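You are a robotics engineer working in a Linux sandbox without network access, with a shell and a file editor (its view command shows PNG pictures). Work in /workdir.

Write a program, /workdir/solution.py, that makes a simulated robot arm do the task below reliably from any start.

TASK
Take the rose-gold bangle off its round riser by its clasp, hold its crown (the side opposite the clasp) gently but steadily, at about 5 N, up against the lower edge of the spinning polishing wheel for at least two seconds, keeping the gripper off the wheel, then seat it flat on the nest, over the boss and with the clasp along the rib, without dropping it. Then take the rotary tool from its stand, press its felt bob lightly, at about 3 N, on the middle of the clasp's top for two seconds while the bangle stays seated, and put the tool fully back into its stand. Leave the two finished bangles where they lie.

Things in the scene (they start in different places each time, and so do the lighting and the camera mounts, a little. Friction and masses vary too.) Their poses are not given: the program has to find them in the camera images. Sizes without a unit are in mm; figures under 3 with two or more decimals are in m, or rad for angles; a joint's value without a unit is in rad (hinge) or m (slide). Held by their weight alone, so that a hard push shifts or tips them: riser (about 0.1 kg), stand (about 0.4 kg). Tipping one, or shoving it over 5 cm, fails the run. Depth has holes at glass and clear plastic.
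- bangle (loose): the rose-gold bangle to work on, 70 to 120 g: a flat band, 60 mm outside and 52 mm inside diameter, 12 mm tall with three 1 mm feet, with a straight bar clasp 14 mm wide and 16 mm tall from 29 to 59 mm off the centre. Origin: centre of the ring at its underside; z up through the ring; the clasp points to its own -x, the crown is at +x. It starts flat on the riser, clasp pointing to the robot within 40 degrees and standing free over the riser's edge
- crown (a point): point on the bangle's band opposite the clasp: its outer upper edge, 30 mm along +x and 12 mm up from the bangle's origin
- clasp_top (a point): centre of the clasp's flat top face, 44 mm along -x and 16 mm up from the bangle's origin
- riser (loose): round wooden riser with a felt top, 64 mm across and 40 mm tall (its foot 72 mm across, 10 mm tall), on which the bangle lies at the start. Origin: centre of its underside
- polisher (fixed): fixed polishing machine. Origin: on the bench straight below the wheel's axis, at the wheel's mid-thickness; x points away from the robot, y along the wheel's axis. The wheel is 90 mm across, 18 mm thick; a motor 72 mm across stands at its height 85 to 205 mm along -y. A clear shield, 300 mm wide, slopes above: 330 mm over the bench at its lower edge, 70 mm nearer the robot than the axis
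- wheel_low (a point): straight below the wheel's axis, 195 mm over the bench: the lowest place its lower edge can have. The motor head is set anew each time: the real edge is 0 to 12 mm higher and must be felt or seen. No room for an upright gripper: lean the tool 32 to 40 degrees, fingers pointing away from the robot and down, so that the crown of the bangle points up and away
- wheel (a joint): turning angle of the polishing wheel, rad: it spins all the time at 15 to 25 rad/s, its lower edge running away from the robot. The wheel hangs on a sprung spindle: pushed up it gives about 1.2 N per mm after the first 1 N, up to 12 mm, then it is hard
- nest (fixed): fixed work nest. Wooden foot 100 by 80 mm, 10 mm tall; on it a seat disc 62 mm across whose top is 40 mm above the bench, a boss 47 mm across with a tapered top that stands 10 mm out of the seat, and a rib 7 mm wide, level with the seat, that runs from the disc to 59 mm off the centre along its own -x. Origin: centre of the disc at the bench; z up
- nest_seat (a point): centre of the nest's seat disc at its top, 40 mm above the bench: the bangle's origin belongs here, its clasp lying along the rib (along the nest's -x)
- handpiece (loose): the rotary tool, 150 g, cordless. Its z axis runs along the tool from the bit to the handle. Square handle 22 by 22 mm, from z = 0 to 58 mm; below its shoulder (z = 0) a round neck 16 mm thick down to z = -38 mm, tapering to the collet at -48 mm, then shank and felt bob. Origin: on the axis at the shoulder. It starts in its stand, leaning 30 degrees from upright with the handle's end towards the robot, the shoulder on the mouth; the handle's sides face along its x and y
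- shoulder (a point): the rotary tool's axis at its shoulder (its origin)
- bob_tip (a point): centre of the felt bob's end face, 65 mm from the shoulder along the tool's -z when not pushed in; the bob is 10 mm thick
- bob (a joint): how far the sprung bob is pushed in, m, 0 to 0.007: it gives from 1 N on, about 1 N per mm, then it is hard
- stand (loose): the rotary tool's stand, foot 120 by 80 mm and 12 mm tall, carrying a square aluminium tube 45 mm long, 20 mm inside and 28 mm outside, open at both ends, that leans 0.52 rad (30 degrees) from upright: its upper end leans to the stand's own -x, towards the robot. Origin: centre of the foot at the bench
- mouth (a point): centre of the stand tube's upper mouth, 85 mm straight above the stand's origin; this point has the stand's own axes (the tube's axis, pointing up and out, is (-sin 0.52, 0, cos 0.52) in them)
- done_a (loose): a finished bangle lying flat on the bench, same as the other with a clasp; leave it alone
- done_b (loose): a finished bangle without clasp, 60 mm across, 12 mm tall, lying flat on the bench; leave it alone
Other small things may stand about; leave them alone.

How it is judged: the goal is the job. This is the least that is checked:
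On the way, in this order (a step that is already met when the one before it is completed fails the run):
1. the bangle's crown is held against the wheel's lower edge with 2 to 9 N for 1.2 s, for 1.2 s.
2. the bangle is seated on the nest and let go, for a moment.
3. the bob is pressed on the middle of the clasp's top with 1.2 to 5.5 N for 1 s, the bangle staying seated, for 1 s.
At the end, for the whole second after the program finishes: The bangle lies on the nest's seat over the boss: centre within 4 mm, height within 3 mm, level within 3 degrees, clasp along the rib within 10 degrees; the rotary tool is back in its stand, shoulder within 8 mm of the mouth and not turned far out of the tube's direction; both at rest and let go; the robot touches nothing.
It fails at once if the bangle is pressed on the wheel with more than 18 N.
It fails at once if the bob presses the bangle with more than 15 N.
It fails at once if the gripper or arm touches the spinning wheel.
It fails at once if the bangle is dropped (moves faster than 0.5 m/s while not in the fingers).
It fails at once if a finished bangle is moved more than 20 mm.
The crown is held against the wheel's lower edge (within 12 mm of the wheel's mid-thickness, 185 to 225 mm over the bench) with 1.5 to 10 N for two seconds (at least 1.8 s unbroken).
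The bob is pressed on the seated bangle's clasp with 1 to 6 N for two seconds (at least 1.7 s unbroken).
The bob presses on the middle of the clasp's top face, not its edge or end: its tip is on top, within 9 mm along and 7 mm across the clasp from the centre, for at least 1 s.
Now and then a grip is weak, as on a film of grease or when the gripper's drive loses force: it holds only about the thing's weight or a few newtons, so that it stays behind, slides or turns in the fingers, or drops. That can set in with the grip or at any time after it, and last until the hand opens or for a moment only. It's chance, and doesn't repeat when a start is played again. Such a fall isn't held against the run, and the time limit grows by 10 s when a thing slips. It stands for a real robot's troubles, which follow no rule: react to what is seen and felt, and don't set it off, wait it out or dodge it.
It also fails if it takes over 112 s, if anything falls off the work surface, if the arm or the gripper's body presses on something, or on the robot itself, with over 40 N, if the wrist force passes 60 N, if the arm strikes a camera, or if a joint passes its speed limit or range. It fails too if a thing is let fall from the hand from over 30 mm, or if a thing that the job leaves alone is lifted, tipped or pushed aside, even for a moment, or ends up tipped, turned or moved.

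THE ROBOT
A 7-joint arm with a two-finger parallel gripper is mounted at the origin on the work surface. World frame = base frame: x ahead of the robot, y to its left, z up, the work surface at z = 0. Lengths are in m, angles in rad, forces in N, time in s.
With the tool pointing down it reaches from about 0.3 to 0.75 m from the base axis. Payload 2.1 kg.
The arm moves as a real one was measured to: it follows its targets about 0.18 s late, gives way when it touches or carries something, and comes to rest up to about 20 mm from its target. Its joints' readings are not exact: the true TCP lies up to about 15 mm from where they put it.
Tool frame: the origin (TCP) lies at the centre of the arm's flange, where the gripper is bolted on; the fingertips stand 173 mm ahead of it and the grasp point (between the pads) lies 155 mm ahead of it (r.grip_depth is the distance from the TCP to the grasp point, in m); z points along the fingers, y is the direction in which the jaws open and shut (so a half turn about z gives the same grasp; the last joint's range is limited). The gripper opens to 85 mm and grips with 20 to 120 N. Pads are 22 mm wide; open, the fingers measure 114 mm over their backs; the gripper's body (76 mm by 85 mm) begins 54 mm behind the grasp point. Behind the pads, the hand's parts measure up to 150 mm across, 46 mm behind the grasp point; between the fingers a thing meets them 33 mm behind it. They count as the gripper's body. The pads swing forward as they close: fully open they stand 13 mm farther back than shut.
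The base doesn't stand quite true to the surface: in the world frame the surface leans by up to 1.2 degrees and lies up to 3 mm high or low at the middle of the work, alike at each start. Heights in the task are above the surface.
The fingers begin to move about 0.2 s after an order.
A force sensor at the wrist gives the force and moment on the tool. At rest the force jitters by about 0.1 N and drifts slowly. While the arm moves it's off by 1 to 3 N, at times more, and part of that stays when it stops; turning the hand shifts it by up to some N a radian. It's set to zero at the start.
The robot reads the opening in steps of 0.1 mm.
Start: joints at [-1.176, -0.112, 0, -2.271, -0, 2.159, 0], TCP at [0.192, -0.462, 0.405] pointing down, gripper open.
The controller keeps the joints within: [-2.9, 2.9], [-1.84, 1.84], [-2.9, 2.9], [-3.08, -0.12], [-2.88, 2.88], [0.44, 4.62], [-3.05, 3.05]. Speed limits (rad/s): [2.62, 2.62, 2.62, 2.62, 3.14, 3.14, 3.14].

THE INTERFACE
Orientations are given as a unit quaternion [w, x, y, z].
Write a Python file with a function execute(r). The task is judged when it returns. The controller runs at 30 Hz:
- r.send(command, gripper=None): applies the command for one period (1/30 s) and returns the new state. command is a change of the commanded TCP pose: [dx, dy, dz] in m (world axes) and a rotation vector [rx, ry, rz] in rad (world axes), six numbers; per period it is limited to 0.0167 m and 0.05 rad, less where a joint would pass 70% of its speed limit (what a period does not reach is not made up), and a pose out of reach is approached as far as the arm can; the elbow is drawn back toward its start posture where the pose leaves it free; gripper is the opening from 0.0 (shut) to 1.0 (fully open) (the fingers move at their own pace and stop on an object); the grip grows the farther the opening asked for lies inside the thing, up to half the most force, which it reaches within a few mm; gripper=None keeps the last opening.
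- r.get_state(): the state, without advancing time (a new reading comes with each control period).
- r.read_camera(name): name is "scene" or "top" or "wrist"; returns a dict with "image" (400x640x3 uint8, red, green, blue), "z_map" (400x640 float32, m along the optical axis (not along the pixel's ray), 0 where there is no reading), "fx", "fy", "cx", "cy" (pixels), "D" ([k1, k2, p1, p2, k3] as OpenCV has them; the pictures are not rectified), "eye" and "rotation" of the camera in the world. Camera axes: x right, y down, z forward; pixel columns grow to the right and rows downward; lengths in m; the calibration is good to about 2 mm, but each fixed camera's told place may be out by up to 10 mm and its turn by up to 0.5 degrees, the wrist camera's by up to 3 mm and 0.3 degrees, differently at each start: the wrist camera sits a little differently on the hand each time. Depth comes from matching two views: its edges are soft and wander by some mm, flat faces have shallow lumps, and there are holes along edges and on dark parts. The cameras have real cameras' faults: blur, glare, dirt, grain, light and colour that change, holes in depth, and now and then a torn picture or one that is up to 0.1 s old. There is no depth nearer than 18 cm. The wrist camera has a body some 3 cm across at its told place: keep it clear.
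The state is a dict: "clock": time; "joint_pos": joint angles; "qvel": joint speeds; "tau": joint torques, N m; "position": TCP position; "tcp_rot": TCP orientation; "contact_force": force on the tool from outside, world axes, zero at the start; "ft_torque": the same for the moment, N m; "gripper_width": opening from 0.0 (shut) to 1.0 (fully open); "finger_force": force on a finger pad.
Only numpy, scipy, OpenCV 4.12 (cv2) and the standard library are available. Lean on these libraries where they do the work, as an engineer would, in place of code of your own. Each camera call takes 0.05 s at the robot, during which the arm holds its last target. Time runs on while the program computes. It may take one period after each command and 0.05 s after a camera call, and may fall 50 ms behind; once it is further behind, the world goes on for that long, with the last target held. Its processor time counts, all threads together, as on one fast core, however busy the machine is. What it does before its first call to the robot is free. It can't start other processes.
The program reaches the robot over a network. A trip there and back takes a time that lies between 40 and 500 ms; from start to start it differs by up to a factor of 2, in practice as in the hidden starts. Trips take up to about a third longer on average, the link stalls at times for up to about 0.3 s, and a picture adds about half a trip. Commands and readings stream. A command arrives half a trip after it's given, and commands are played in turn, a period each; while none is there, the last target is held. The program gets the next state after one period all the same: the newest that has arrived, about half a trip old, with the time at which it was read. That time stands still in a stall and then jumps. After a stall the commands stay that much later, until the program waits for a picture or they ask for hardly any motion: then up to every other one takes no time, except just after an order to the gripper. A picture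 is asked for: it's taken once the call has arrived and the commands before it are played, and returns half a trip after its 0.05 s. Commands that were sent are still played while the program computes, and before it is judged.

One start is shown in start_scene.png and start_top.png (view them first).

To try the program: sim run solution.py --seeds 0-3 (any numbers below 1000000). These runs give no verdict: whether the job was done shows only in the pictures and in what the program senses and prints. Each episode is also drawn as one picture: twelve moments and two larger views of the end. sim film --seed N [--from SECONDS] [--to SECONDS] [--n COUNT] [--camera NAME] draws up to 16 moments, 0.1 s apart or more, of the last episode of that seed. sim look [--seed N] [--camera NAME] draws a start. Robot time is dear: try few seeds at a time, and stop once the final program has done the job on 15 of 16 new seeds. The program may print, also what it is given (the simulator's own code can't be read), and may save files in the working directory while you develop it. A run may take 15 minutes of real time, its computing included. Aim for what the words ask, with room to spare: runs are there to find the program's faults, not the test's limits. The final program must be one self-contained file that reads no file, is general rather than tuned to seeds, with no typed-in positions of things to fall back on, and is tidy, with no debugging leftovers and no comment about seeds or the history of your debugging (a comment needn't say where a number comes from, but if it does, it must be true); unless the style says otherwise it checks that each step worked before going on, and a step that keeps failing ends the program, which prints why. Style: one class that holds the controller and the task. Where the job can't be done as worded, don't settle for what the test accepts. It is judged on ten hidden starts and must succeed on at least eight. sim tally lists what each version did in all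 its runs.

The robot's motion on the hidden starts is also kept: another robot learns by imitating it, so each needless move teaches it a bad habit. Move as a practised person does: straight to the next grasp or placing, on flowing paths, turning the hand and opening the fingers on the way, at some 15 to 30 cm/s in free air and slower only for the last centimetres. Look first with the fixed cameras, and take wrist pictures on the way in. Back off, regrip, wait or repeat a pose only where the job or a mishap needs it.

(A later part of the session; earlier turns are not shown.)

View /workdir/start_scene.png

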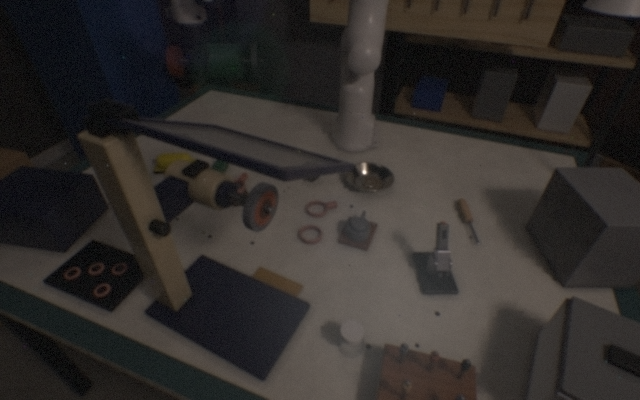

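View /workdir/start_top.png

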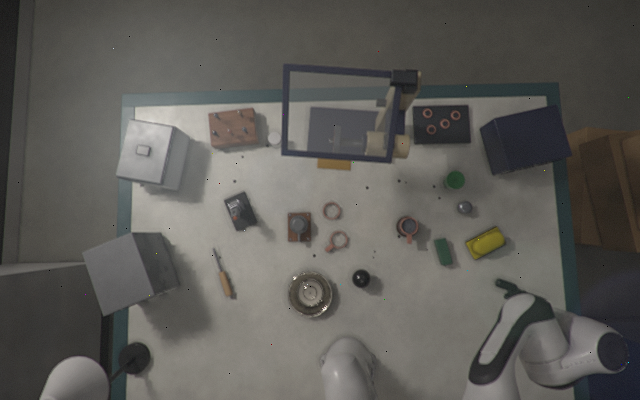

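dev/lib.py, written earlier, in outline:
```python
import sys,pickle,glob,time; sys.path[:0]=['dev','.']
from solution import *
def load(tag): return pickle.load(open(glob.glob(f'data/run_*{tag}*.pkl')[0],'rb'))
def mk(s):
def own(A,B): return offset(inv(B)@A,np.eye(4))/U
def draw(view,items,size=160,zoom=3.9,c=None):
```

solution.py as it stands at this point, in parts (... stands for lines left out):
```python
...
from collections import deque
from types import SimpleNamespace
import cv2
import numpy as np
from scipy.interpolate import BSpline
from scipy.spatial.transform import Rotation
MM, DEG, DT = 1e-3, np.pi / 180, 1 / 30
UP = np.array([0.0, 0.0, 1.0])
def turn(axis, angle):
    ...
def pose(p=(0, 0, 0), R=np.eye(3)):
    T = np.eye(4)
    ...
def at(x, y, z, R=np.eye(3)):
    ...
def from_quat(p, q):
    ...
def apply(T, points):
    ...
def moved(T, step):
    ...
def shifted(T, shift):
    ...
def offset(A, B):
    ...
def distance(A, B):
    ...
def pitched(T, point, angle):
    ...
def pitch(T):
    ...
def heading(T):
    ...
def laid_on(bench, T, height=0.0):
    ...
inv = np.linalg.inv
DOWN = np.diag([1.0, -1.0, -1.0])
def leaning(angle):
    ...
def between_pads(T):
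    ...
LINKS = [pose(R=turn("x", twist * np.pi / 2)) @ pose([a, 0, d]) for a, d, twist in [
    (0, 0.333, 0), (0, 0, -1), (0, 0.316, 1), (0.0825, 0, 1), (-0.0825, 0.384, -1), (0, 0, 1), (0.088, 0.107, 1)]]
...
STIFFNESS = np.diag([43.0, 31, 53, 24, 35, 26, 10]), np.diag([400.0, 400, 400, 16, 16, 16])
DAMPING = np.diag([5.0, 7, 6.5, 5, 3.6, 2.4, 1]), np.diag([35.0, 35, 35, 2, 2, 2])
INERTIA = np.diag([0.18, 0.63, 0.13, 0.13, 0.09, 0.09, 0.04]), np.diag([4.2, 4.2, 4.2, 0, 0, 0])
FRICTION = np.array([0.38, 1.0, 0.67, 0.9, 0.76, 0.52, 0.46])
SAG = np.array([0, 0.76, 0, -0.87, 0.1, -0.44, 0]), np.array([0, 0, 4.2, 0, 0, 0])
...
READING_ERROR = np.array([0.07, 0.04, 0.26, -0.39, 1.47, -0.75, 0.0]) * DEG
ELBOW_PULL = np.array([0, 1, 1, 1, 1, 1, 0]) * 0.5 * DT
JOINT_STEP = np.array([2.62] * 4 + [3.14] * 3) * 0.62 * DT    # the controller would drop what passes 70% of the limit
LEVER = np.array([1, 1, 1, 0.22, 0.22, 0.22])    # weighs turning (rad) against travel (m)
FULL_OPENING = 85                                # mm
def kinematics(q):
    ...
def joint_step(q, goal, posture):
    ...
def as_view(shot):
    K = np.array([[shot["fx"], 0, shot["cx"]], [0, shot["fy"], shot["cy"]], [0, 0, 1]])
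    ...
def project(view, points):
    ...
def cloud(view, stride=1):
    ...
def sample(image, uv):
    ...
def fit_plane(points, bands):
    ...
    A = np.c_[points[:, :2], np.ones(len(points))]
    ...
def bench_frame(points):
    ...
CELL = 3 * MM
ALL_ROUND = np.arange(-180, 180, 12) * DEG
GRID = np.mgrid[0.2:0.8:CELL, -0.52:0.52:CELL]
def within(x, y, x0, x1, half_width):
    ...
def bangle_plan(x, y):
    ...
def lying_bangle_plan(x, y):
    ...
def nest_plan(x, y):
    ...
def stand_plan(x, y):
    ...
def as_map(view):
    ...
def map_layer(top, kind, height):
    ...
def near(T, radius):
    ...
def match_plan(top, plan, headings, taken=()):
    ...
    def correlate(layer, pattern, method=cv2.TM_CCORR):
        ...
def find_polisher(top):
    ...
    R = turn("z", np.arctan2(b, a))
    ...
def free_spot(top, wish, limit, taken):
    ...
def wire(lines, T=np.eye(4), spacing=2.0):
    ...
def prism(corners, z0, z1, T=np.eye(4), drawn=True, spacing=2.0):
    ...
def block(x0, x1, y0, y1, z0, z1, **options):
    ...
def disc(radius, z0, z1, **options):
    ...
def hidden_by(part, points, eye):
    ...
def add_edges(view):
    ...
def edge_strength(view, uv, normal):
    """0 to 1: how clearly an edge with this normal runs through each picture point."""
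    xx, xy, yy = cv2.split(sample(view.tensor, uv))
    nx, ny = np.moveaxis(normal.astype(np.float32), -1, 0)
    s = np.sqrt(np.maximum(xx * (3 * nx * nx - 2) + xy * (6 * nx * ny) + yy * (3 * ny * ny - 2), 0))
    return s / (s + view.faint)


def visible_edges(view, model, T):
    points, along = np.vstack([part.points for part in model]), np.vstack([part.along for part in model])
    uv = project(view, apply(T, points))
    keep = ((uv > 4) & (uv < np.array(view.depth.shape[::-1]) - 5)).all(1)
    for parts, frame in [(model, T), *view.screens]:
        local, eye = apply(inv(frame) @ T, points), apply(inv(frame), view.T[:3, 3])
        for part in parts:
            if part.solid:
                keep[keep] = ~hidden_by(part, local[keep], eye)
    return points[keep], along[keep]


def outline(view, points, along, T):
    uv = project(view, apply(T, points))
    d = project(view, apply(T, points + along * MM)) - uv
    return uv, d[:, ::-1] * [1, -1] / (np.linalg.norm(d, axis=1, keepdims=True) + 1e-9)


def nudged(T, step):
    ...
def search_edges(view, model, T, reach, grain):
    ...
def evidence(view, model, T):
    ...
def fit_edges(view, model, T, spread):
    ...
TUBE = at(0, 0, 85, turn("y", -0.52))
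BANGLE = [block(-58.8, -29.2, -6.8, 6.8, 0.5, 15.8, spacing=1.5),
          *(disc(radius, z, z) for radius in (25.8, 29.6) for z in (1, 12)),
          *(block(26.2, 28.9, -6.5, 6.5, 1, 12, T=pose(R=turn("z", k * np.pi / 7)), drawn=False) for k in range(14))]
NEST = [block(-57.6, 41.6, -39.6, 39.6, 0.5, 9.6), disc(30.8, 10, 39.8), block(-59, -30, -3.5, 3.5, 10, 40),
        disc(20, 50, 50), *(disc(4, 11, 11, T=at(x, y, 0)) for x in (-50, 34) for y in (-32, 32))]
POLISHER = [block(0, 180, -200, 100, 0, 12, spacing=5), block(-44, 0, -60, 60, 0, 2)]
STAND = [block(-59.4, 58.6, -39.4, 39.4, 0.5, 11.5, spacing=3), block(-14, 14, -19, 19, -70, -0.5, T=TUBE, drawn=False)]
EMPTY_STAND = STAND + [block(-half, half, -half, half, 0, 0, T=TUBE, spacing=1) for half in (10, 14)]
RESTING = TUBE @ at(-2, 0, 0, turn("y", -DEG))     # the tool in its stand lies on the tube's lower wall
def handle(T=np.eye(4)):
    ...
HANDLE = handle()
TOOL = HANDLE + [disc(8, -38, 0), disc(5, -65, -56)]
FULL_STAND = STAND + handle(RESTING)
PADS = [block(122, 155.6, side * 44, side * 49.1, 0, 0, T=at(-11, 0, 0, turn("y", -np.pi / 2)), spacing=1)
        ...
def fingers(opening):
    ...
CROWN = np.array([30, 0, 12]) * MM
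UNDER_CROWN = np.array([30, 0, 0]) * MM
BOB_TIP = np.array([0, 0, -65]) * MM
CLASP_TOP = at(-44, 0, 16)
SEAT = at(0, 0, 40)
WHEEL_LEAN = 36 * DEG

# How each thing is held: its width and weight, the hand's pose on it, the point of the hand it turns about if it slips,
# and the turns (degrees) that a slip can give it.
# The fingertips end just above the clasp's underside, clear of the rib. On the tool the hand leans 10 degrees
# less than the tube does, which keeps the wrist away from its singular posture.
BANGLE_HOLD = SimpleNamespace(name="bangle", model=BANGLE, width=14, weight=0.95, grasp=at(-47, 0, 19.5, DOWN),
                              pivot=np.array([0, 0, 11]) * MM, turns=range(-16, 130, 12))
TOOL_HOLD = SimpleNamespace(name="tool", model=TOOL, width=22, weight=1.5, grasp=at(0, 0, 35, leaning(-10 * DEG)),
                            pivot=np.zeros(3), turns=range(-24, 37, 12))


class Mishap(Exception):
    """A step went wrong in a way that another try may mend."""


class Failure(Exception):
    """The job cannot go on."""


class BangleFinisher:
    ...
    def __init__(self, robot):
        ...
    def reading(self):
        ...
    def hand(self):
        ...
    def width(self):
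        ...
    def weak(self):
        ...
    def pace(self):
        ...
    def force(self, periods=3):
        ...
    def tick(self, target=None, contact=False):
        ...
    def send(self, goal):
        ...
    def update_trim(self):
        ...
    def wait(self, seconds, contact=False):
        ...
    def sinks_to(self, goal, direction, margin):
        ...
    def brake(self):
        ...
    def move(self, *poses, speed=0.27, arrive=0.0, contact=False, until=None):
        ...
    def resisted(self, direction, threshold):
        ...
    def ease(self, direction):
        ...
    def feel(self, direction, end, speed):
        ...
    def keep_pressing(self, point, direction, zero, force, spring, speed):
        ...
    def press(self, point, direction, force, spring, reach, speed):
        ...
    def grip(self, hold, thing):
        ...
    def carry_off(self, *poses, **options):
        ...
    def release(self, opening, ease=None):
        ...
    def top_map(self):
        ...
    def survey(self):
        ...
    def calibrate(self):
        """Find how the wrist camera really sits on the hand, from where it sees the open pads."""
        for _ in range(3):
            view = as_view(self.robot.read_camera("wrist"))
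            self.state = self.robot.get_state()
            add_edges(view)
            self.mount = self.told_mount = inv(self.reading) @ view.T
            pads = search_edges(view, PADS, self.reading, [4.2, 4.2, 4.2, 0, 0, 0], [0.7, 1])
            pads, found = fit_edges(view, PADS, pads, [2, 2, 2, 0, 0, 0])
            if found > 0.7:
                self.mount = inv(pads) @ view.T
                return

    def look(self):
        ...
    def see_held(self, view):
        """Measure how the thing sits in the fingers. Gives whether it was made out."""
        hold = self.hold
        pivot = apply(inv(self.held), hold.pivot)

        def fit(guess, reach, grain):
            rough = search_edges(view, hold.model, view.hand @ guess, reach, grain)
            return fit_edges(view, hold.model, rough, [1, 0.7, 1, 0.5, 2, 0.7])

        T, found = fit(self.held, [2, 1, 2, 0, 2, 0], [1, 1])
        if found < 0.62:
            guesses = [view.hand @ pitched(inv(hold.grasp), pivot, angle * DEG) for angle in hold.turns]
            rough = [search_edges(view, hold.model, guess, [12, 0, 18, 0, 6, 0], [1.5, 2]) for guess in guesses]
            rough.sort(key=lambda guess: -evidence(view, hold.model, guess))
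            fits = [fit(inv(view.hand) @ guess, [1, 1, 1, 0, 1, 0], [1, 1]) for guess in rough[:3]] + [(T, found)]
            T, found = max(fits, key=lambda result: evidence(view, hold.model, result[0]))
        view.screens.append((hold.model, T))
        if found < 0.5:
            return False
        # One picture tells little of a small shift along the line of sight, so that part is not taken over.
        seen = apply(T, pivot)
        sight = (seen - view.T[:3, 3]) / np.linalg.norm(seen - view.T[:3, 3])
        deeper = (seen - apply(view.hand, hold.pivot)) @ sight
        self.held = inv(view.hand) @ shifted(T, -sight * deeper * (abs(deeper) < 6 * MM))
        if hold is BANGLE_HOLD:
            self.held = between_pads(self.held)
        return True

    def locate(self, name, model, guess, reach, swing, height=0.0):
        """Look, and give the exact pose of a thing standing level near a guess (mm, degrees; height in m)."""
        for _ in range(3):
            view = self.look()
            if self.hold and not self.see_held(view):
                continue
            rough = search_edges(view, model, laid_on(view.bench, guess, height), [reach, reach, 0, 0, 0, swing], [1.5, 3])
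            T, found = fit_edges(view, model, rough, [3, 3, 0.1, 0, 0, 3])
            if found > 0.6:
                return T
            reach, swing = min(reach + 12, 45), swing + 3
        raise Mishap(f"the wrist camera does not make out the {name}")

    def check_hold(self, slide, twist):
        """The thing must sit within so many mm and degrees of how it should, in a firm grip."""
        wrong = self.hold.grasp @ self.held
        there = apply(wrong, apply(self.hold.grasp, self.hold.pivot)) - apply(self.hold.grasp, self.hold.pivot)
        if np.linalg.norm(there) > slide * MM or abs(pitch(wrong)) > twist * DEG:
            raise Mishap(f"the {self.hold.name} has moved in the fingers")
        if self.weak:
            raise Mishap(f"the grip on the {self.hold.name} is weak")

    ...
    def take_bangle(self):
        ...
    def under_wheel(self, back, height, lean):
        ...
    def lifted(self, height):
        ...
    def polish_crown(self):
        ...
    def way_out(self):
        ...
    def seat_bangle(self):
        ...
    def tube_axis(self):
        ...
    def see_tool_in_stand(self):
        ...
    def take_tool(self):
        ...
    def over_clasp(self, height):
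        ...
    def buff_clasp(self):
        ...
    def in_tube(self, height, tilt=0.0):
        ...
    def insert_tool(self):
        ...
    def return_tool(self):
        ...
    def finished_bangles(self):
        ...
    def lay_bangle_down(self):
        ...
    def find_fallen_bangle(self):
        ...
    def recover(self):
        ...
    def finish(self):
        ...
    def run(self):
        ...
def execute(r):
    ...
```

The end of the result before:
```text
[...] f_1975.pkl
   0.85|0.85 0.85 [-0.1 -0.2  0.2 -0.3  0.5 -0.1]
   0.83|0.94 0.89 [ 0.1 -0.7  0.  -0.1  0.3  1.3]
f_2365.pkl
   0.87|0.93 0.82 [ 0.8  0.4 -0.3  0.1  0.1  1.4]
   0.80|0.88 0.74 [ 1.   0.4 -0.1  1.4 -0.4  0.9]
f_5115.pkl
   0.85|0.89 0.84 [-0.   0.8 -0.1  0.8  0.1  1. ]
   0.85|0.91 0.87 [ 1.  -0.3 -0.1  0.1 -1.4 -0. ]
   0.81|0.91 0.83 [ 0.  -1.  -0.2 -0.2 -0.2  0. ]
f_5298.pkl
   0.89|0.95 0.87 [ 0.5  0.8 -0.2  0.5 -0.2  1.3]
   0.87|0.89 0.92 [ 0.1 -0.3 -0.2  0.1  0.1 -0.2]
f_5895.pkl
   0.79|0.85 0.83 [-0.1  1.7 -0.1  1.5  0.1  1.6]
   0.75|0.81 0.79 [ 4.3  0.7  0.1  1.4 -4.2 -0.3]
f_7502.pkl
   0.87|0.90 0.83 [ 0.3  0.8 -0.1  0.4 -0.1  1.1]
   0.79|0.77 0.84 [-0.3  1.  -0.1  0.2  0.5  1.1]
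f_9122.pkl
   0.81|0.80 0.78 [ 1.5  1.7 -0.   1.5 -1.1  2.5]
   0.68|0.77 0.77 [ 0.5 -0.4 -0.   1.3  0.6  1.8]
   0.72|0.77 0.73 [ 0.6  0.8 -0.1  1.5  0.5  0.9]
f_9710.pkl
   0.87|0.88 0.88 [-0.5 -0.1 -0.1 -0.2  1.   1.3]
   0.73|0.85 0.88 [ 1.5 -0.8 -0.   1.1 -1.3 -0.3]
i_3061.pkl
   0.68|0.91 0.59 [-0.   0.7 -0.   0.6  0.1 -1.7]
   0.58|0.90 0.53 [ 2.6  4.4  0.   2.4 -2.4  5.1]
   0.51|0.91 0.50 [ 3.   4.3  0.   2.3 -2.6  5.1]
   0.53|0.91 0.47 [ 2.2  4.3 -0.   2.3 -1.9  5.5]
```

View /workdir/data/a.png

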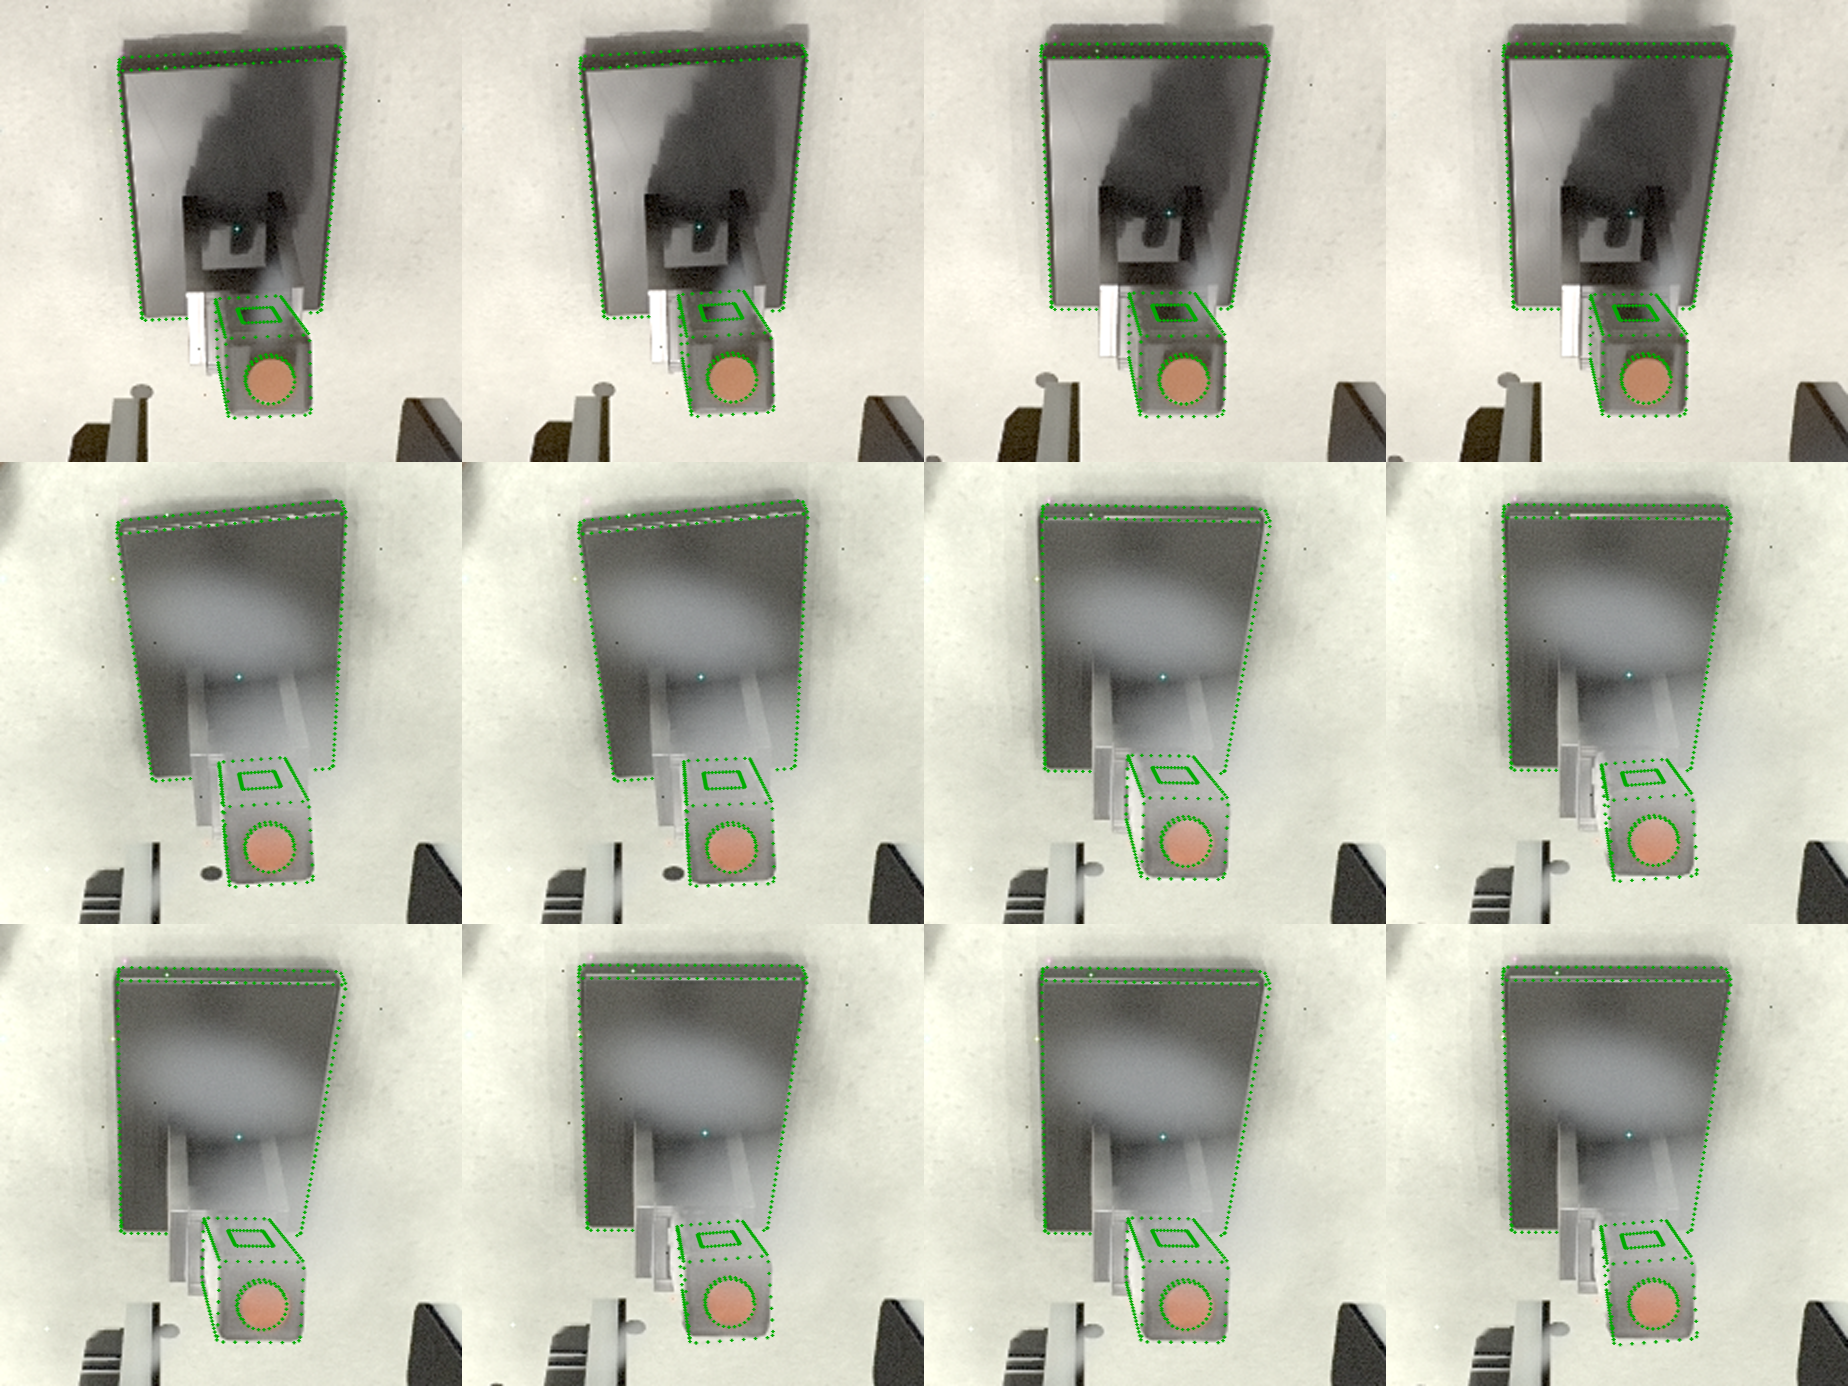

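```bash
cd /workdir && cat > dev/t26.py <<'E'
from lib import *
import solution as S
from multiprocessing import Pool
cv2.setNumThreads(1)
SPEC={'take_bangle':(BANGLE,'riser',27,12,.04),'polish_crown':(POLISHER,'polisher',18,3,0),'seat_bangle':(NEST,'nest',18,12,0),'see_tool_in_stand':(FULL_STAND,'stand',18,12,0),'take_tool':(FULL_STAND,'stand',18,12,0),'buff_clasp':(BANGLE,'nest',9,12,.04),'return_tool':(EMPTY_STAND,'stand',9,3,0)}
HOLD={'polish_crown':BANGLE_HOLD,'seat_bangle':BANGLE_HOLD,'buff_clasp':TOOL_HOLD,'return_tool':TOOL_HOLD}
def smudge(im,c,rng):
    y,x=np.mgrid[:400,:640];a=rng.uniform(0,np.pi);u=(x-c[0])*np.cos(a)+(y-c[1])*np.sin(a);v=-(x-c[0])*np.sin(a)+(y-c[1])*np.cos(a)
    r=np.hypot(u/rng.uniform(40,75),v/rng.uniform(25,50));w=(rng.uniform(.5,.8)*np.exp(-r**3))[...,None]
    f=im.astype(np.float32);col=np.percentile(f,70)*rng.uniform(.8,1)
    f=f*(1-w)+w*(col+rng.normal(0,2,f.shape))
    return f.clip(0,255).astype(np.uint8)
def run(s):
    k=s['where'][0];model,key,re,sw,h=SPEC[k];v=mk(s);j=S.BangleFinisher.__new__(S.BangleFinisher);j.hold=HOLD.get(k);ok=True;qh=1;held=np.eye(4);uvh=None
    if j.hold:
        j.held=s['vars']['held'].copy();ok=j.see_held(v);held=j.held;Th=v.screens.pop()[1];qh=fit_edges(v,j.hold.model,Th,[0]*6)[1]
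        uvh=project(v,apply(Th,visible_edges(v,j.hold.model,Th)[0]));v.screens.append((j.hold.model,Th))
    T,q=fit_edges(v,model,search_edges(v,model,laid_on(v.bench,s['vars'][key],h),[re,re,0,0,0,sw],[1.5,3]),[3,3,.1,0,0,3])
    return T,q,held,ok,qh,project(v,apply(T,visible_edges(v,model,T)[0])),uvh
def one(f):
    rng=np.random.default_rng(1);out=[];seen=set()
    for s in pickle.load(open(f,'rb'))['shots']:
        if s['name']!='wrist' or not s['where'] or s['where'][0] not in SPEC or s['where'][0] in seen:continue
        k=s['where'][0];seen.add(k);T,q,held,ok,qh,uv,uvh=run(s);im=s['shot']['image'].copy()
        for n in range(6):
            p=uvh if (uvh is not None and n%2) else uv
            s['shot']['image']=smudge(im,(p[rng.integers(len(p))]+p.mean(0))/2,rng)
            T2,q2,h2,ok2,qh2,_,_=run(s);e=own(T2,T);eh=own(h2,held)
            out.append((k,q2,np.linalg.norm(e[:3]),abs(e[5]),qh2,ok2,np.linalg.norm(eh[:3]),np.linalg.norm(eh[3:])))
    return out
if __name__=='__main__':
    R=sum(Pool(4).map(one,sorted(glob.glob('data/run_f_*.pkl'))),[])
    for k in SPEC:
        a=np.array([r[1:] for r in R if r[0]==k],float);bad=a[:,1]>2.5;badh=(a[:,5]>3.5)|(a[:,6]>3)
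        print(k,len(a),'found pct',np.percentile(a[:,0],[0,10,50]).round(2).tolist(),'wrong:',a[bad][:,:3].round(2).tolist())
        if k in HOLD:print('     held',np.percentile(a[:,3],[0,10,50]).round(2).tolist(),'not ok',int((a[:,4]==0).sum()),'wrong:',a[badh][:,3:].round(2).tolist())
E
nproc; time python dev/t26.py
```

```text
4
take_bangle 72 found pct [0.75, 0.8, 0.85] wrong: []
polish_crown 72 found pct [0.72, 0.78, 0.81] wrong: []
     held [0.62, 0.7, 0.78] not ok 0 wrong: [[0.7, 1.0, 68.73, 67.25]]
seat_bangle 72 found pct [0.64, 0.74, 0.79] wrong: []
     held [0.41, 0.66, 0.79] not ok 3 wrong: []
see_tool_in_stand 72 found pct [0.55, 0.63, 0.76] wrong: []
take_tool 72 found pct [0.58, 0.65, 0.77] wrong: []
buff_clasp 72 found pct [0.75, 0.78, 0.82] wrong: []
     held [0.43, 0.49, 0.71] not ok 7 wrong: [[0.54, 1.0, 25.84, 25.55]]
return_tool 72 found pct [0.78, 0.81, 0.88] wrong: []
     held [0.45, 0.53, 0.68] not ok 3 wrong: [[0.56, 1.0, 26.97, 27.06]]

real	0m27.440s
user	1m30.486s
sys	0m12.834s
```

```bash
cd /workdir && cat > dev/t27.py <<'E'
from t26 import *
def both(s):
    hold=HOLD.get(s['where'][0]) or (BANGLE_HOLD if 'lay_bangle_down' in s['where'] else TOOL_HOLD);view=mk(s);held=s['vars']['held'];pivot=apply(inv(held),hold.pivot)
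    def fit(guess, reach, grain):
        return fit_edges(view, hold.model, search_edges(view, hold.model, view.hand @ guess, reach, grain), [1, 0.7, 1, 0.5, 2, 0.7])
    T,q=fit(held,[2,1,2,0,2,0],[1,1])
    guesses = [view.hand @ pitched(inv(hold.grasp), pivot, angle * DEG) for angle in hold.turns]
    rough = [search_edges(view, hold.model, guess, [12, 0, 18, 0, 6, 0], [1.5, 2]) for guess in guesses]
    rough.sort(key=lambda guess: -evidence(view, hold.model, guess))
    T2,q2=max([fit(inv(view.hand) @ guess, [1, 1, 1, 0, 1, 0], [1, 1]) for guess in rough[:3]],key=lambda r:evidence(view,hold.model,r[0]))
    e=own(T2,T)
    return [q,evidence(view,hold.model,T),q2,evidence(view,hold.model,T2),np.linalg.norm(e[:3]),np.linalg.norm(e[3:])],project(view,apply(T2,visible_edges(view,hold.model,T2)[0]))
def one(f):
    rng=np.random.default_rng(2);out=[]
    for s in pickle.load(open(f,'rb'))['shots']:
        if s['name']!='wrist' or not s['where'] or not(s['where'][0] in HOLD or 'lay_bangle_down' in s['where']):continue
        r,uv=both(s);real=r[5]>5 and r[3]>r[1];im=s['shot']['image'].copy()
        if real: out.append('REAL  %s %s %s'%(f[-12:-4],s['where'][0][:6],np.round(r,2).tolist()))
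        for n in range(4):
            s['shot']['image']=smudge(im,(uv[rng.integers(len(uv))]+uv.mean(0))/2,rng);r,_=both(s)
            if real: out.append('   smudged %s'%np.round(r,2).tolist())
            elif r[0]<.62 and r[5]>3 and r[3]>r[1]-.2: out.append('FALSE %s %s %s'%(f[-12:-4],s['where'][0][:6],np.round(r,2).tolist()))
    return out
if __name__=='__main__':
    print('\n'.join(sum(Pool(4).map(one,sorted(glob.glob('data/run_f_*.pkl')+glob.glob('data/run_e[45]_*.pkl')+glob.glob('data/run_g5*')+glob.glob('data/run_i*'))),[])))
E
python dev/t27.py
```

```text
REAL  _e4_7056 polish [0.48, 1.3, 0.68, 5.24, 75.12, 68.45]
   smudged [0.3, 0.94, 0.78, 3.21, 13.82, 13.6]
   smudged [0.44, 0.66, 0.8, 2.98, 11.54, 10.58]
   smudged [0.4, 0.18, 0.67, 2.61, 11.55, 11.7]
   smudged [0.45, 1.11, 0.72, 2.68, 11.71, 10.34]
REAL  _e4_7056 recove [0.06, -2.48, 0.83, 3.99, 62.2, 60.56]
   smudged [0.06, -3.19, 0.82, 2.69, 61.69, 60.03]
   smudged [0.06, -2.88, 0.79, 2.63, 62.03, 60.39]
   smudged [0.05, -2.99, 0.74, 2.34, 61.62, 59.89]
   smudged [0.06, -2.53, 0.71, 2.74, 62.13, 60.26]
REAL  _e4_7056 polish [0.84, 4.05, 0.68, 5.09, 57.19, 63.56]
   smudged [0.84, 3.53, 0.72, 4.13, 53.39, 64.02]
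   smudged [0.85, 3.52, 0.85, 3.49, 0.83, 0.07]
   smudged [0.85, 4.16, 0.85, 4.13, 0.88, 0.08]
   smudged [0.85, 3.22, 0.71, 3.47, 53.66, 64.23]
REAL  _e4_7056 recove [0.53, 1.9, 0.76, 3.98, 12.8, 13.58]
   smudged [0.51, 1.24, 0.71, 2.99, 11.47, 12.4]
   smudged [0.57, 1.42, 0.79, 3.19, 11.83, 11.79]
   smudged [0.49, 1.18, 0.68, 2.75, 13.58, 11.11]
   smudged [0.47, 0.97, 0.69, 2.63, 16.36, 15.59]
REAL  _e4_7056 polish [0.84, 3.91, 0.6, 4.85, 57.35, 62.65]
   smudged [0.84, 3.13, 0.85, 3.08, 0.15, 0.02]
   smudged [0.82, 2.87, 0.68, 5.19, 78.46, 70.81]
   smudged [0.79, 3.54, 0.81, 3.68, 0.34, 0.37]
   smudged [0.84, 3.4, 0.83, 3.48, 0.47, 0.1]
FALSE _e4_7056 return [0.58, 3.01, 0.75, 3.05, 27.92, 27.31]
REAL  _e5_3730 polish [0.74, 3.77, 0.84, 7.13, 60.84, 64.03]
   smudged [0.7, 3.51, 0.84, 6.0, 58.1, 64.41]
   smudged [0.8, 3.35, 0.83, 6.01, 55.86, 64.71]
   smudged [0.78, 2.38, 0.83, 5.07, 63.37, 64.06]
   smudged [0.76, 2.59, 0.82, 5.11, 62.42, 63.67]
REAL  _e5_3730 recove [0.55, 2.31, 0.78, 3.77, 11.81, 12.42]
   smudged [0.58, 1.38, 0.79, 2.74, 11.48, 11.94]
   smudged [0.54, 1.37, 0.78, 2.71, 10.86, 12.75]
   smudged [0.53, 1.12, 0.77, 2.54, 10.91, 12.13]
   smudged [0.56, 1.29, 0.73, 2.78, 11.66, 11.97]
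REAL  _e5_3730 polish [0.92, 3.92, 0.84, 7.26, 61.18, 65.02]
   smudged [0.85, 3.46, 0.88, 6.4, 61.48, 65.39]
   smudged [0.87, 3.17, 0.86, 6.33, 61.27, 65.32]
   smudged [0.9, 3.9, 0.85, 6.53, 61.67, 65.12]
   smudged [0.87, 3.16, 0.83, 5.47, 61.38, 65.45]
FALSE n_f_1287 return [0.6, 2.51, 0.73, 2.96, 27.59, 27.69]
REAL  n_f_1303 polish [0.69, 2.23, 0.7, 4.03, 70.03, 67.34]
   smudged [0.75, 1.95, 0.75, 2.43, 46.97, 59.71]
   smudged [0.74, 1.61, 0.73, 1.7, 47.02, 59.83]
   smudged [0.75, 1.31, 0.74, 1.67, 47.1, 59.97]
   smudged [0.74, 1.29, 0.74, 1.81, 47.61, 60.44]
REAL  n_f_1461 polish [0.77, 4.0, 0.75, 5.98, 61.25, 64.02]
   smudged [0.73, 3.57, 0.79, 3.68, 0.9, 0.33]
   smudged [0.81, 3.3, 0.74, 4.46, 57.88, 64.45]
   smudged [0.87, 2.21, 0.73, 3.89, 58.92, 64.0]
   smudged [0.82, 2.6, 0.73, 4.12, 58.89, 65.22]
FALSE n_f_1461 seat_b [0.57, 1.13, 0.64, 1.85, 35.34, 54.05]
FALSE n_f_1461 return [0.55, 2.73, 0.84, 4.17, 27.67, 27.2]
FALSE n_f_1461 return [0.51, 2.05, 0.79, 3.3, 27.97, 26.94]
REAL  n_f_1648 polish [0.79, 3.83, 0.66, 5.45, 57.13, 63.83]
   smudged [0.83, 3.58, 0.74, 5.33, 59.2, 65.37]
   smudged [0.78, 2.95, 0.77, 5.18, 57.33, 64.68]
   smudged [0.76, 2.24, 0.67, 3.97, 57.42, 63.64]
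   smudged [0.8, 2.42, 0.63, 4.25, 56.15, 63.47]
REAL  n_f_1975 polish [0.8, 3.8, 0.84, 7.29, 59.29, 64.15]
   smudged [0.77, 3.18, 0.85, 5.99, 61.73, 66.42]
   smudged [0.76, 2.59, 0.84, 5.91, 61.09, 66.83]
   smudged [0.72, 2.03, 0.84, 4.96, 58.91, 64.55]
   smudged [0.72, 2.32, 0.83, 5.01, 60.02, 64.63]
REAL  n_f_2365 polish [0.83, 3.56, 0.7, 5.43, 58.38, 62.67]
   smudged [0.8, 3.03, 0.8, 3.03, 0.05, 0.08]
   smudged [0.81, 2.75, 0.64, 3.12, 58.2, 63.17]
   smudged [0.84, 1.9, 0.81, 1.93, 0.42, 0.65]
   smudged [0.83, 2.12, 0.79, 2.12, 0.42, 0.63]
REAL  n_f_5115 polish [0.88, 3.65, 0.57, 4.91, 60.9, 64.24]
   smudged [0.82, 3.02, 0.76, 3.16, 1.73, 0.26]
   smudged [0.81, 2.83, 0.81, 2.91, 0.82, 0.22]
   smudged [0.78, 2.06, 0.66, 2.12, 20.16, 48.31]
   smudged [0.73, 2.02, 0.58, 2.14, 22.14, 49.5]
FALSE n_f_5115 buff_c [0.55, 2.79, 0.68, 2.97, 28.05, 27.87]
FALSE n_f_5115 return [0.54, 2.23, 0.76, 2.67, 28.05, 26.87]
REAL  n_f_5298 polish [0.72, 3.49, 0.83, 6.59, 53.88, 64.62]
   smudged [0.82, 3.39, 0.84, 5.66, 53.82, 64.61]
   smudged [0.76, 2.54, 0.84, 5.48, 53.4, 63.97]
   smudged [0.75, 2.05, 0.75, 4.15, 53.89, 64.87]
   smudged [0.78, 2.26, 0.72, 4.2, 53.98, 65.06]
FALSE n_f_5298 return [0.6, 3.28, 0.77, 4.53, 25.68, 25.32]
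FALSE n_f_5298 return [0.57, 2.69, 0.82, 3.74, 26.39, 25.8]
REAL  n_f_5895 polish [0.77, 3.69, 0.87, 7.44, 55.48, 63.47]
   smudged [0.82, 3.28, 0.86, 5.78, 55.63, 63.78]
   smudged [0.85, 2.95, 0.88, 5.76, 55.76, 63.48]
   smudged [0.82, 2.02, 0.88, 5.13, 55.78, 63.34]
   smudged [0.89, 2.35, 0.83, 4.93, 55.53, 64.48]
REAL  n_f_7502 polish [0.63, 3.83, 0.81, 7.25, 53.23, 62.17]
   smudged [0.8, 3.43, 0.8, 6.13, 54.71, 64.26]
   smudged [0.82, 2.88, 0.82, 6.18, 54.35, 63.55]
   smudged [0.84, 2.39, 0.83, 5.58, 59.66, 64.31]
   smudged [0.84, 2.6, 0.83, 5.73, 59.24, 64.3]
FALSE n_f_9122 buff_c [0.54, 2.82, 0.73, 3.91, 25.64, 25.38]
FALSE n_f_9122 buff_c [0.55, 3.33, 0.72, 4.01, 25.54, 25.46]
FALSE n_f_9122 buff_c [0.52, 2.0, 0.74, 4.05, 26.14, 25.11]
FALSE n_f_9122 buff_c [0.46, 1.55, 0.75, 3.22, 25.8, 25.48]
REAL  n_f_9710 polish [0.77, 3.7, 0.78, 4.6, 50.8, 63.02]
   smudged [0.77, 3.53, 0.69, 5.7, 74.91, 70.02]
   smudged [0.77, 2.69, 0.68, 5.52, 75.2, 69.93]
   smudged [0.78, 2.5, 0.77, 2.8, 50.58, 63.34]
   smudged [0.76, 2.62, 0.77, 3.05, 50.55, 63.31]
REAL  n_f_9710 polish [0.78, 4.32, 0.86, 7.77, 60.98, 64.82]
   smudged [0.87, 3.98, 0.85, 6.83, 55.43, 65.45]
   smudged [0.87, 3.74, 0.85, 6.9, 55.74, 65.48]
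   smudged [0.88, 4.41, 0.85, 7.22, 55.98, 65.27]
   smudged [0.87, 3.69, 0.84, 6.21, 55.97, 65.46]
REAL  n_f_9710 polish [0.85, 3.95, 0.86, 7.27, 54.25, 64.83]
   smudged [0.81, 3.6, 0.83, 6.41, 54.66, 65.25]
   smudged [0.79, 3.41, 0.85, 5.9, 54.62, 65.31]
   smudged [0.83, 3.61, 0.84, 5.98, 54.8, 65.73]
   smudged [0.84, 3.77, 0.83, 5.91, 54.39, 65.48]
FALSE n_f_9710 return [0.49, 2.47, 0.77, 3.49, 24.77, 24.08]
FALSE n_f_9710 return [0.61, 3.86, 0.8, 4.0, 25.03, 23.28]
REAL  _g5_0116 polish [0.27, 0.53, 0.68, 4.43, 95.27, 119.94]
   smudged [0.36, 0.91, 0.6, 2.96, 92.88, 117.66]
   smudged [0.25, -0.29, 0.63, 3.46, 95.21, 117.66]
   smudged [0.38, 0.96, 0.62, 2.89, 92.66, 117.37]
   smudged [0.38, 0.98, 0.62, 3.17, 92.81, 117.75]
REAL  _g5_0116 polish [0.73, 3.53, 0.8, 5.77, 63.42, 64.17]
   smudged [0.8, 3.0, 0.72, 4.17, 62.64, 64.45]
   smudged [0.8, 3.16, 0.71, 4.42, 62.66, 64.36]
   smudged [0.73, 3.2, 0.76, 3.41, 63.47, 64.92]
   smudged [0.79, 3.17, 0.64, 3.51, 63.14, 64.97]
REAL  n_i_3061 polish [0.61, 1.96, 0.76, 3.39, 15.35, 11.71]
   smudged [0.51, 1.94, 0.74, 3.96, 59.37, 64.87]
   smudged [0.53, 1.59, 0.72, 3.74, 58.43, 65.64]
   smudged [0.47, 0.62, 0.67, 1.37, 11.02, 13.48]
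   smudged [0.45, 0.36, 0.66, 1.56, 11.35, 14.82]
FALSE n_i_3061 buff_c [0.53, 2.66, 0.77, 2.72, 22.1, 21.27]
FALSE n_i_3061 return [0.57, 2.34, 0.66, 2.82, 27.13, 26.68]
```

```bash
cd /workdir && cp solution.py dev/v13_solution.py && python - <<'E'
s=open('solution.py').read()
def rep(a,b):
    global s
    assert s.count(a)==1,a
    s=s.replace(a,b)
a=s.index('def visible_edges'); b=s.index('def outline')
s=s[:a]+'''def in_sight(view, points, screens):
    """Which world points are in the picture and not behind the screens (pairs of parts and their pose)."""
    uv = project(view, points)
    keep = ((uv > 4) & (uv < np.array(view.depth.shape[::-1]) - 5)).all(1)
    for parts, frame in screens:
        local, eye = apply(inv(frame), points), apply(inv(frame), view.T[:3, 3])
        for part in parts:
            if part.solid:
                keep[keep] = ~hidden_by(part, local[keep], eye)
    return keep


def visible_edges(view, model, T):
    points, along = np.vstack([part.points for part in model]), np.vstack([part.along for part in model])
    keep = in_sight(view, apply(T, points), [(model, T), *view.screens])
    return points[keep], along[keep]


def red_share(view, points):
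    """The share of these world points, among those in sight, at which the picture is reddish."""
    points = points[in_sight(view, points, view.screens)]
    if not len(points):
        return 0.0
    rgb = sample(cv2.blur(view.image, (3, 3)), project(view, points)[None])[0]
    red, green, blue = (rgb / (np.percentile(view.image[::8, ::8], 70, axis=(0, 1)) + 1)).T
    return np.mean((red > 1.04 * green) & (red - green > 0.5 * (green - blue)))


'''+s[b:]
a=s.index('# How each thing is held'); b=s.index('class Mishap')
s=s[:a]+'''# How each thing is held: its width and weight, the hand's pose on it, the point of the hand it turns about if it slips,
# the turns (degrees) and slides (mm) that a slip can give it, and points at which it is red.
# The fingertips end just above the clasp's underside, clear of the rib. On the tool the hand leans 10 degrees
# less than the tube does, which keeps the wrist away from its singular posture.
BANGLE_HOLD = SimpleNamespace(name="bangle", model=BANGLE, width=14, weight=0.95, grasp=at(-47, 0, 19.5, DOWN),
                              pivot=np.array([0, 0, 11]) * MM, turns=range(-16, 130, 12), slides=[12, 0, 18],
                              red=np.r_[disc(28, 6, 6).points, wire([[(-56, 0, 8), (-30, 0, 8)]]).points])
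TOOL_HOLD = SimpleNamespace(name="tool", model=TOOL, width=22, weight=1.5, grasp=at(0, 0, 35, leaning(-10 * DEG)),
                            pivot=np.zeros(3), turns=range(-24, 37, 12), slides=[3, 0, 24], red=disc(3, 60, 60).points)


'''+s[b:]
a=s.index('        if found < 0.62:'); b=s.index('        # One picture tells little')
s=s[:a]+'''        if found < 0.62:    # it has slipped, or there is dirt on the lens: another pose must fit clearly better
            guesses = [view.hand @ pitched(inv(hold.grasp), pivot, angle * DEG) for angle in hold.turns]
            rough = [search_edges(view, hold.model, guess, [*hold.slides, 0, 6, 0], [1.5, 2]) for guess in guesses]
            rough = sorted((guess for guess in rough if red_share(view, apply(guess, hold.red)) > 0.55),
                           key=lambda guess: -evidence(view, hold.model, guess))
            best = evidence(view, hold.model, T) + 0.7
            for guess in rough[:3]:
                other, share = fit(inv(view.hand) @ guess, [1, 1, 1, 0, 1, 0], [1, 1])
                if (score := evidence(view, hold.model, other)) > best:
                    T, found, best = other, share, score
        if found < 0.36 or red_share(view, apply(T, hold.red)) < 0.4:
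            return False
        view.screens.append((hold.model, T))
'''+s[b:]
a=s.index('        for _ in range(3):\n            view = self.look()'); b=s.index('    def check_hold')
s=s[:a]+'''        for least, sidestep in ((0.55, 0), (0.52, 20), (0.5, -40)):
            if sidestep:    # out from behind any dirt on the lens
                self.move(self.target @ at(0, sidestep, -5))
                reach, swing = min(reach + 12, 45), swing + 3
            view = self.look()
            if self.hold and not self.see_held(view):
                continue
            rough = laid_on(view.bench, guess, height)
            rough = search_edges(view, model, rough, [reach, reach, 0, 0, 0, swing], [1.5, 3])
            T, found = fit_edges(view, model, rough, [3, 3, 0.1, 0, 0, 3])
            if found > least:
                return T
        raise Mishap(f"the wrist camera does not make out the {name}")

'''+s[b:]
open('solution.py','w').write(s)
E
cat > dev/t28.py <<'E'
from t26 import *
def see(s):
    hold=HOLD.get(s['where'][0]) or (BANGLE_HOLD if 'lay_bangle_down' in s['where'] else TOOL_HOLD);v=mk(s)
    j=S.BangleFinisher.__new__(S.BangleFinisher);j.hold=hold;j.held=s['vars']['held'].copy();ok=j.see_held(v);T=v.hand@j.held;v.screens=v.screens[:1]
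    w=hold.grasp@j.held;p=apply(hold.grasp,hold.pivot)
    return ok,np.r_[((apply(w,p)-p)/MM)[[0,2]],pitch(w)/DEG],red_share(v,apply(T,hold.red)),project(v,apply(T,visible_edges(v,hold.model,T)[0]))
def one(f):
    rng=np.random.default_rng(2);out=[];reds=[]
    for s in pickle.load(open(f,'rb'))['shots']:
        if s['name']!='wrist' or not s['where'] or not(s['where'][0] in HOLD or 'lay_bangle_down' in s['where']):continue
        ok,e,red,uv=see(s);im=s['shot']['image'].copy();tag='%s %s'%(f[-12:-4],s['where'][0][:6]);reds.append((s['where'][0],red,0))
        if not ok or abs(e).max()>4: out.append('clean %s %s %s red %.2f'%(tag,ok,e,red))
        for n in range(5):
            s['shot']['image']=smudge(im,(uv[rng.integers(len(uv))]+uv.mean(0))/2,rng);ok2,e2,red,_=see(s);reds.append((s['where'][0],red,1))
            if not ok2 or abs(e2-e).max()>3.5: out.append('   smudged %s %s %s (clean %s) red %.2f'%(tag,ok2,e2,e,red))
    return out,reds
if __name__=='__main__':
    R=Pool(4).map(one,sorted(glob.glob('data/run_f_*.pkl')+glob.glob('data/run_e[45]_*.pkl')+glob.glob('data/run_g[25]*')+glob.glob('data/run_[hi]*')))
    print('\n'.join(sum([r[0] for r in R],[])));reds=sum([r[1] for r in R],[])
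    for k in set(r[0] for r in reds): print(k,[(len(a),np.percentile(a,[0,5,50]).round(2).tolist()) for a in ([r[1] for r in reds if r[0]==k and r[2]==m] for m in(0,1))])
E
python dev/t28.py
```

```text
clean _e4_7056 polish True [-14.8 -15.   70.5] red 1.00
   smudged _e4_7056 polish True [-1.6 -0.9 12.6] (clean [-14.8 -15.   70.5]) red 0.96
   smudged _e4_7056 polish True [-1.6 -0.9 12.6] (clean [-14.8 -15.   70.5]) red 0.96
   smudged _e4_7056 polish True [-1.5 -0.9 12.5] (clean [-14.8 -15.   70.5]) red 0.96
   smudged _e4_7056 polish True [-1.6 -0.9 12.6] (clean [-14.8 -15.   70.5]) red 0.96
   smudged _e4_7056 polish True [-1.6 -0.9 12.7] (clean [-14.8 -15.   70.5]) red 0.96
clean _e4_7056 recove True [-0.6 -2.9 12.9] red 0.96
clean _e4_7056 recove True [ 0.  -1.9 17. ] red 0.93
clean _e5_3730 recove True [-0.5 -1.1 16.6] red 0.96
   smudged n_f_1287 polish False [-0.4 -0.5  0.2] (clean [-0.3 -0.5  1.1]) red 0.35
   smudged n_f_1303 polish True [-14.6  -7.5  68.4] (clean [ 0.1 -0.3  1.2]) red 0.76
   smudged n_f_1303 polish False [ 0.2 -0.2  0.1] (clean [ 0.1 -0.3  1.2]) red 0.00
   smudged n_f_1303 polish False [ 0.2 -0.2  0.1] (clean [ 0.1 -0.3  1.2]) red 0.00
   smudged n_f_1303 polish False [ 0.2 -0.2  0.1] (clean [ 0.1 -0.3  1.2]) red 0.06
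   smudged n_f_1461 seat_b True [15.1 -2.  52.7] (clean [-0.1 -0.9 -0.2]) red 1.00
   smudged n_f_2365 polish False [-0.  -0.1  0.1] (clean [-0.1 -0.1  1.4]) red 0.29
   smudged n_f_2365 polish False [-0.  -0.1  0.1] (clean [-0.1 -0.1  1.4]) red 0.29
   smudged n_f_2365 polish False [-0.  -0.1  0.1] (clean [-0.1 -0.1  1.4]) red 0.35
   smudged n_f_5115 polish False [-0.  -0.2  0. ] (clean [ 0.3 -0.   0.7]) red 0.35
   smudged n_f_5115 seat_b False [ 0.3 -0.   0.7] (clean [ 0.4 -0.1  0.7]) red 0.41
   smudged n_f_5298 polish False [-0.4 -0.8  0. ] (clean [-0.  -0.6  0.4]) red 0.24
   smudged n_f_5298 polish False [-0.4 -0.8  0. ] (clean [-0.  -0.6  0.4]) red 0.29
   smudged n_f_5298 polish False [-0.4 -0.8  0. ] (clean [-0.  -0.6  0.4]) red 0.35
   smudged n_f_5298 seat_b False [-0.  -0.6  0.4] (clean [-0.5 -0.9 -1.1]) red 0.18
   smudged n_f_5298 seat_b False [-0.  -0.6  0.4] (clean [-0.5 -0.9 -1.1]) red 0.35
   smudged n_f_5298 seat_b False [-0.  -0.6  0.4] (clean [-0.5 -0.9 -1.1]) red 0.24
   smudged n_f_5298 seat_b False [-0.  -0.6  0.4] (clean [-0.5 -0.9 -1.1]) red 0.29
   smudged n_f_5895 polish False [-0.4 -0.3  0. ] (clean [-0.2 -0.3  1. ]) red 0.12
   smudged n_f_5895 polish False [-0.4 -0.3  0. ] (clean [-0.2 -0.3  1. ]) red 0.18
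   smudged n_f_5895 polish False [-0.4 -0.3  0. ] (clean [-0.2 -0.3  1. ]) red 0.35
   smudged n_f_5895 seat_b False [-0.2 -0.3  1. ] (clean [-0.2 -0.4  0.6]) red 0.29
   smudged n_f_5895 seat_b False [-0.2 -0.3  1. ] (clean [-0.2 -0.4  0.6]) red 0.41
clean _g2_0116 polish True [ -8.5  -4.3 118. ] red 1.00
clean _g2_0116 recove True [-11.2  -2.8 134.9] red 1.00
clean _g2_0116 recove True [-10.4  -3.4 130.4] red 1.00
   smudged _g2_0116 recove True [-10.6  -2.7 133.9] (clean [-10.4  -3.4 130.4]) red 0.99
clean _g5_0116 polish True [ -8.9  -4.5 119.7] red 1.00
clean _g5_0116 recove True [-11.8  -5.3 124.8] red 1.00
clean _g5_0116 recove True [-11.9  -5.3 125. ] red 1.00
   smudged _g5_0116 polish False [-0.4 -1.8  0.1] (clean [ 0.1 -1.5  1. ]) red 0.18
   smudged _g5_0116 buff_c False [-0.3 -0.4  0.1] (clean [ 0.1 -0.2  1.1]) red 0.21
   smudged n_h_2059 polish False [-0.2 -1.1  0.1] (clean [-0.3 -1.1  1.6]) red 0.24
   smudged n_h_2059 polish False [-0.2 -1.1  0.1] (clean [-0.3 -1.1  1.6]) red 0.24
   smudged n_h_9112 polish False [-0.  -0.1  0. ] (clean [ 0.2 -0.   0.6]) red 0.12
   smudged n_h_9112 polish False [-0.  -0.1  0. ] (clean [ 0.2 -0.   0.6]) red 0.18
   smudged n_h_9112 polish False [-0.  -0.1  0. ] (clean [ 0.2 -0.   0.6]) red 0.24
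   smudged n_h_9112 polish False [-0.  -0.1  0. ] (clean [ 0.2 -0.   0.6]) red 0.41
clean n_i_3061 polish True [-1.4 -0.9 11.8] red 1.00
   smudged n_i_3061 polish True [-6.6 -3.8 64.6] (clean [-1.4 -0.9 11.8]) red 0.86
   smudged n_i_3061 polish True [-6.7 -3.9 64.5] (clean [-1.4 -0.9 11.8]) red 0.88
clean n_i_3061 _r True [-1.4 -1.  12.3] red 0.96
buff_clasp [(17, [1.0, 1.0, 1.0]), (85, [0.21, 1.0, 1.0])]
_r [(1, [0.96, 0.96, 0.96]), (5, [0.83, 0.83, 0.87])]
seat_bangle [(17, [0.88, 0.98, 1.0]), (85, [0.18, 0.36, 0.82])]
polish_crown [(26, [0.71, 0.85, 1.0]), (130, [0.0, 0.18, 0.91])]
return_tool [(16, [1.0, 1.0, 1.0]), (80, [0.68, 0.96, 1.0])]
recover [(9, [0.93, 0.94, 1.0]), (45, [0.41, 0.48, 0.96])]
```

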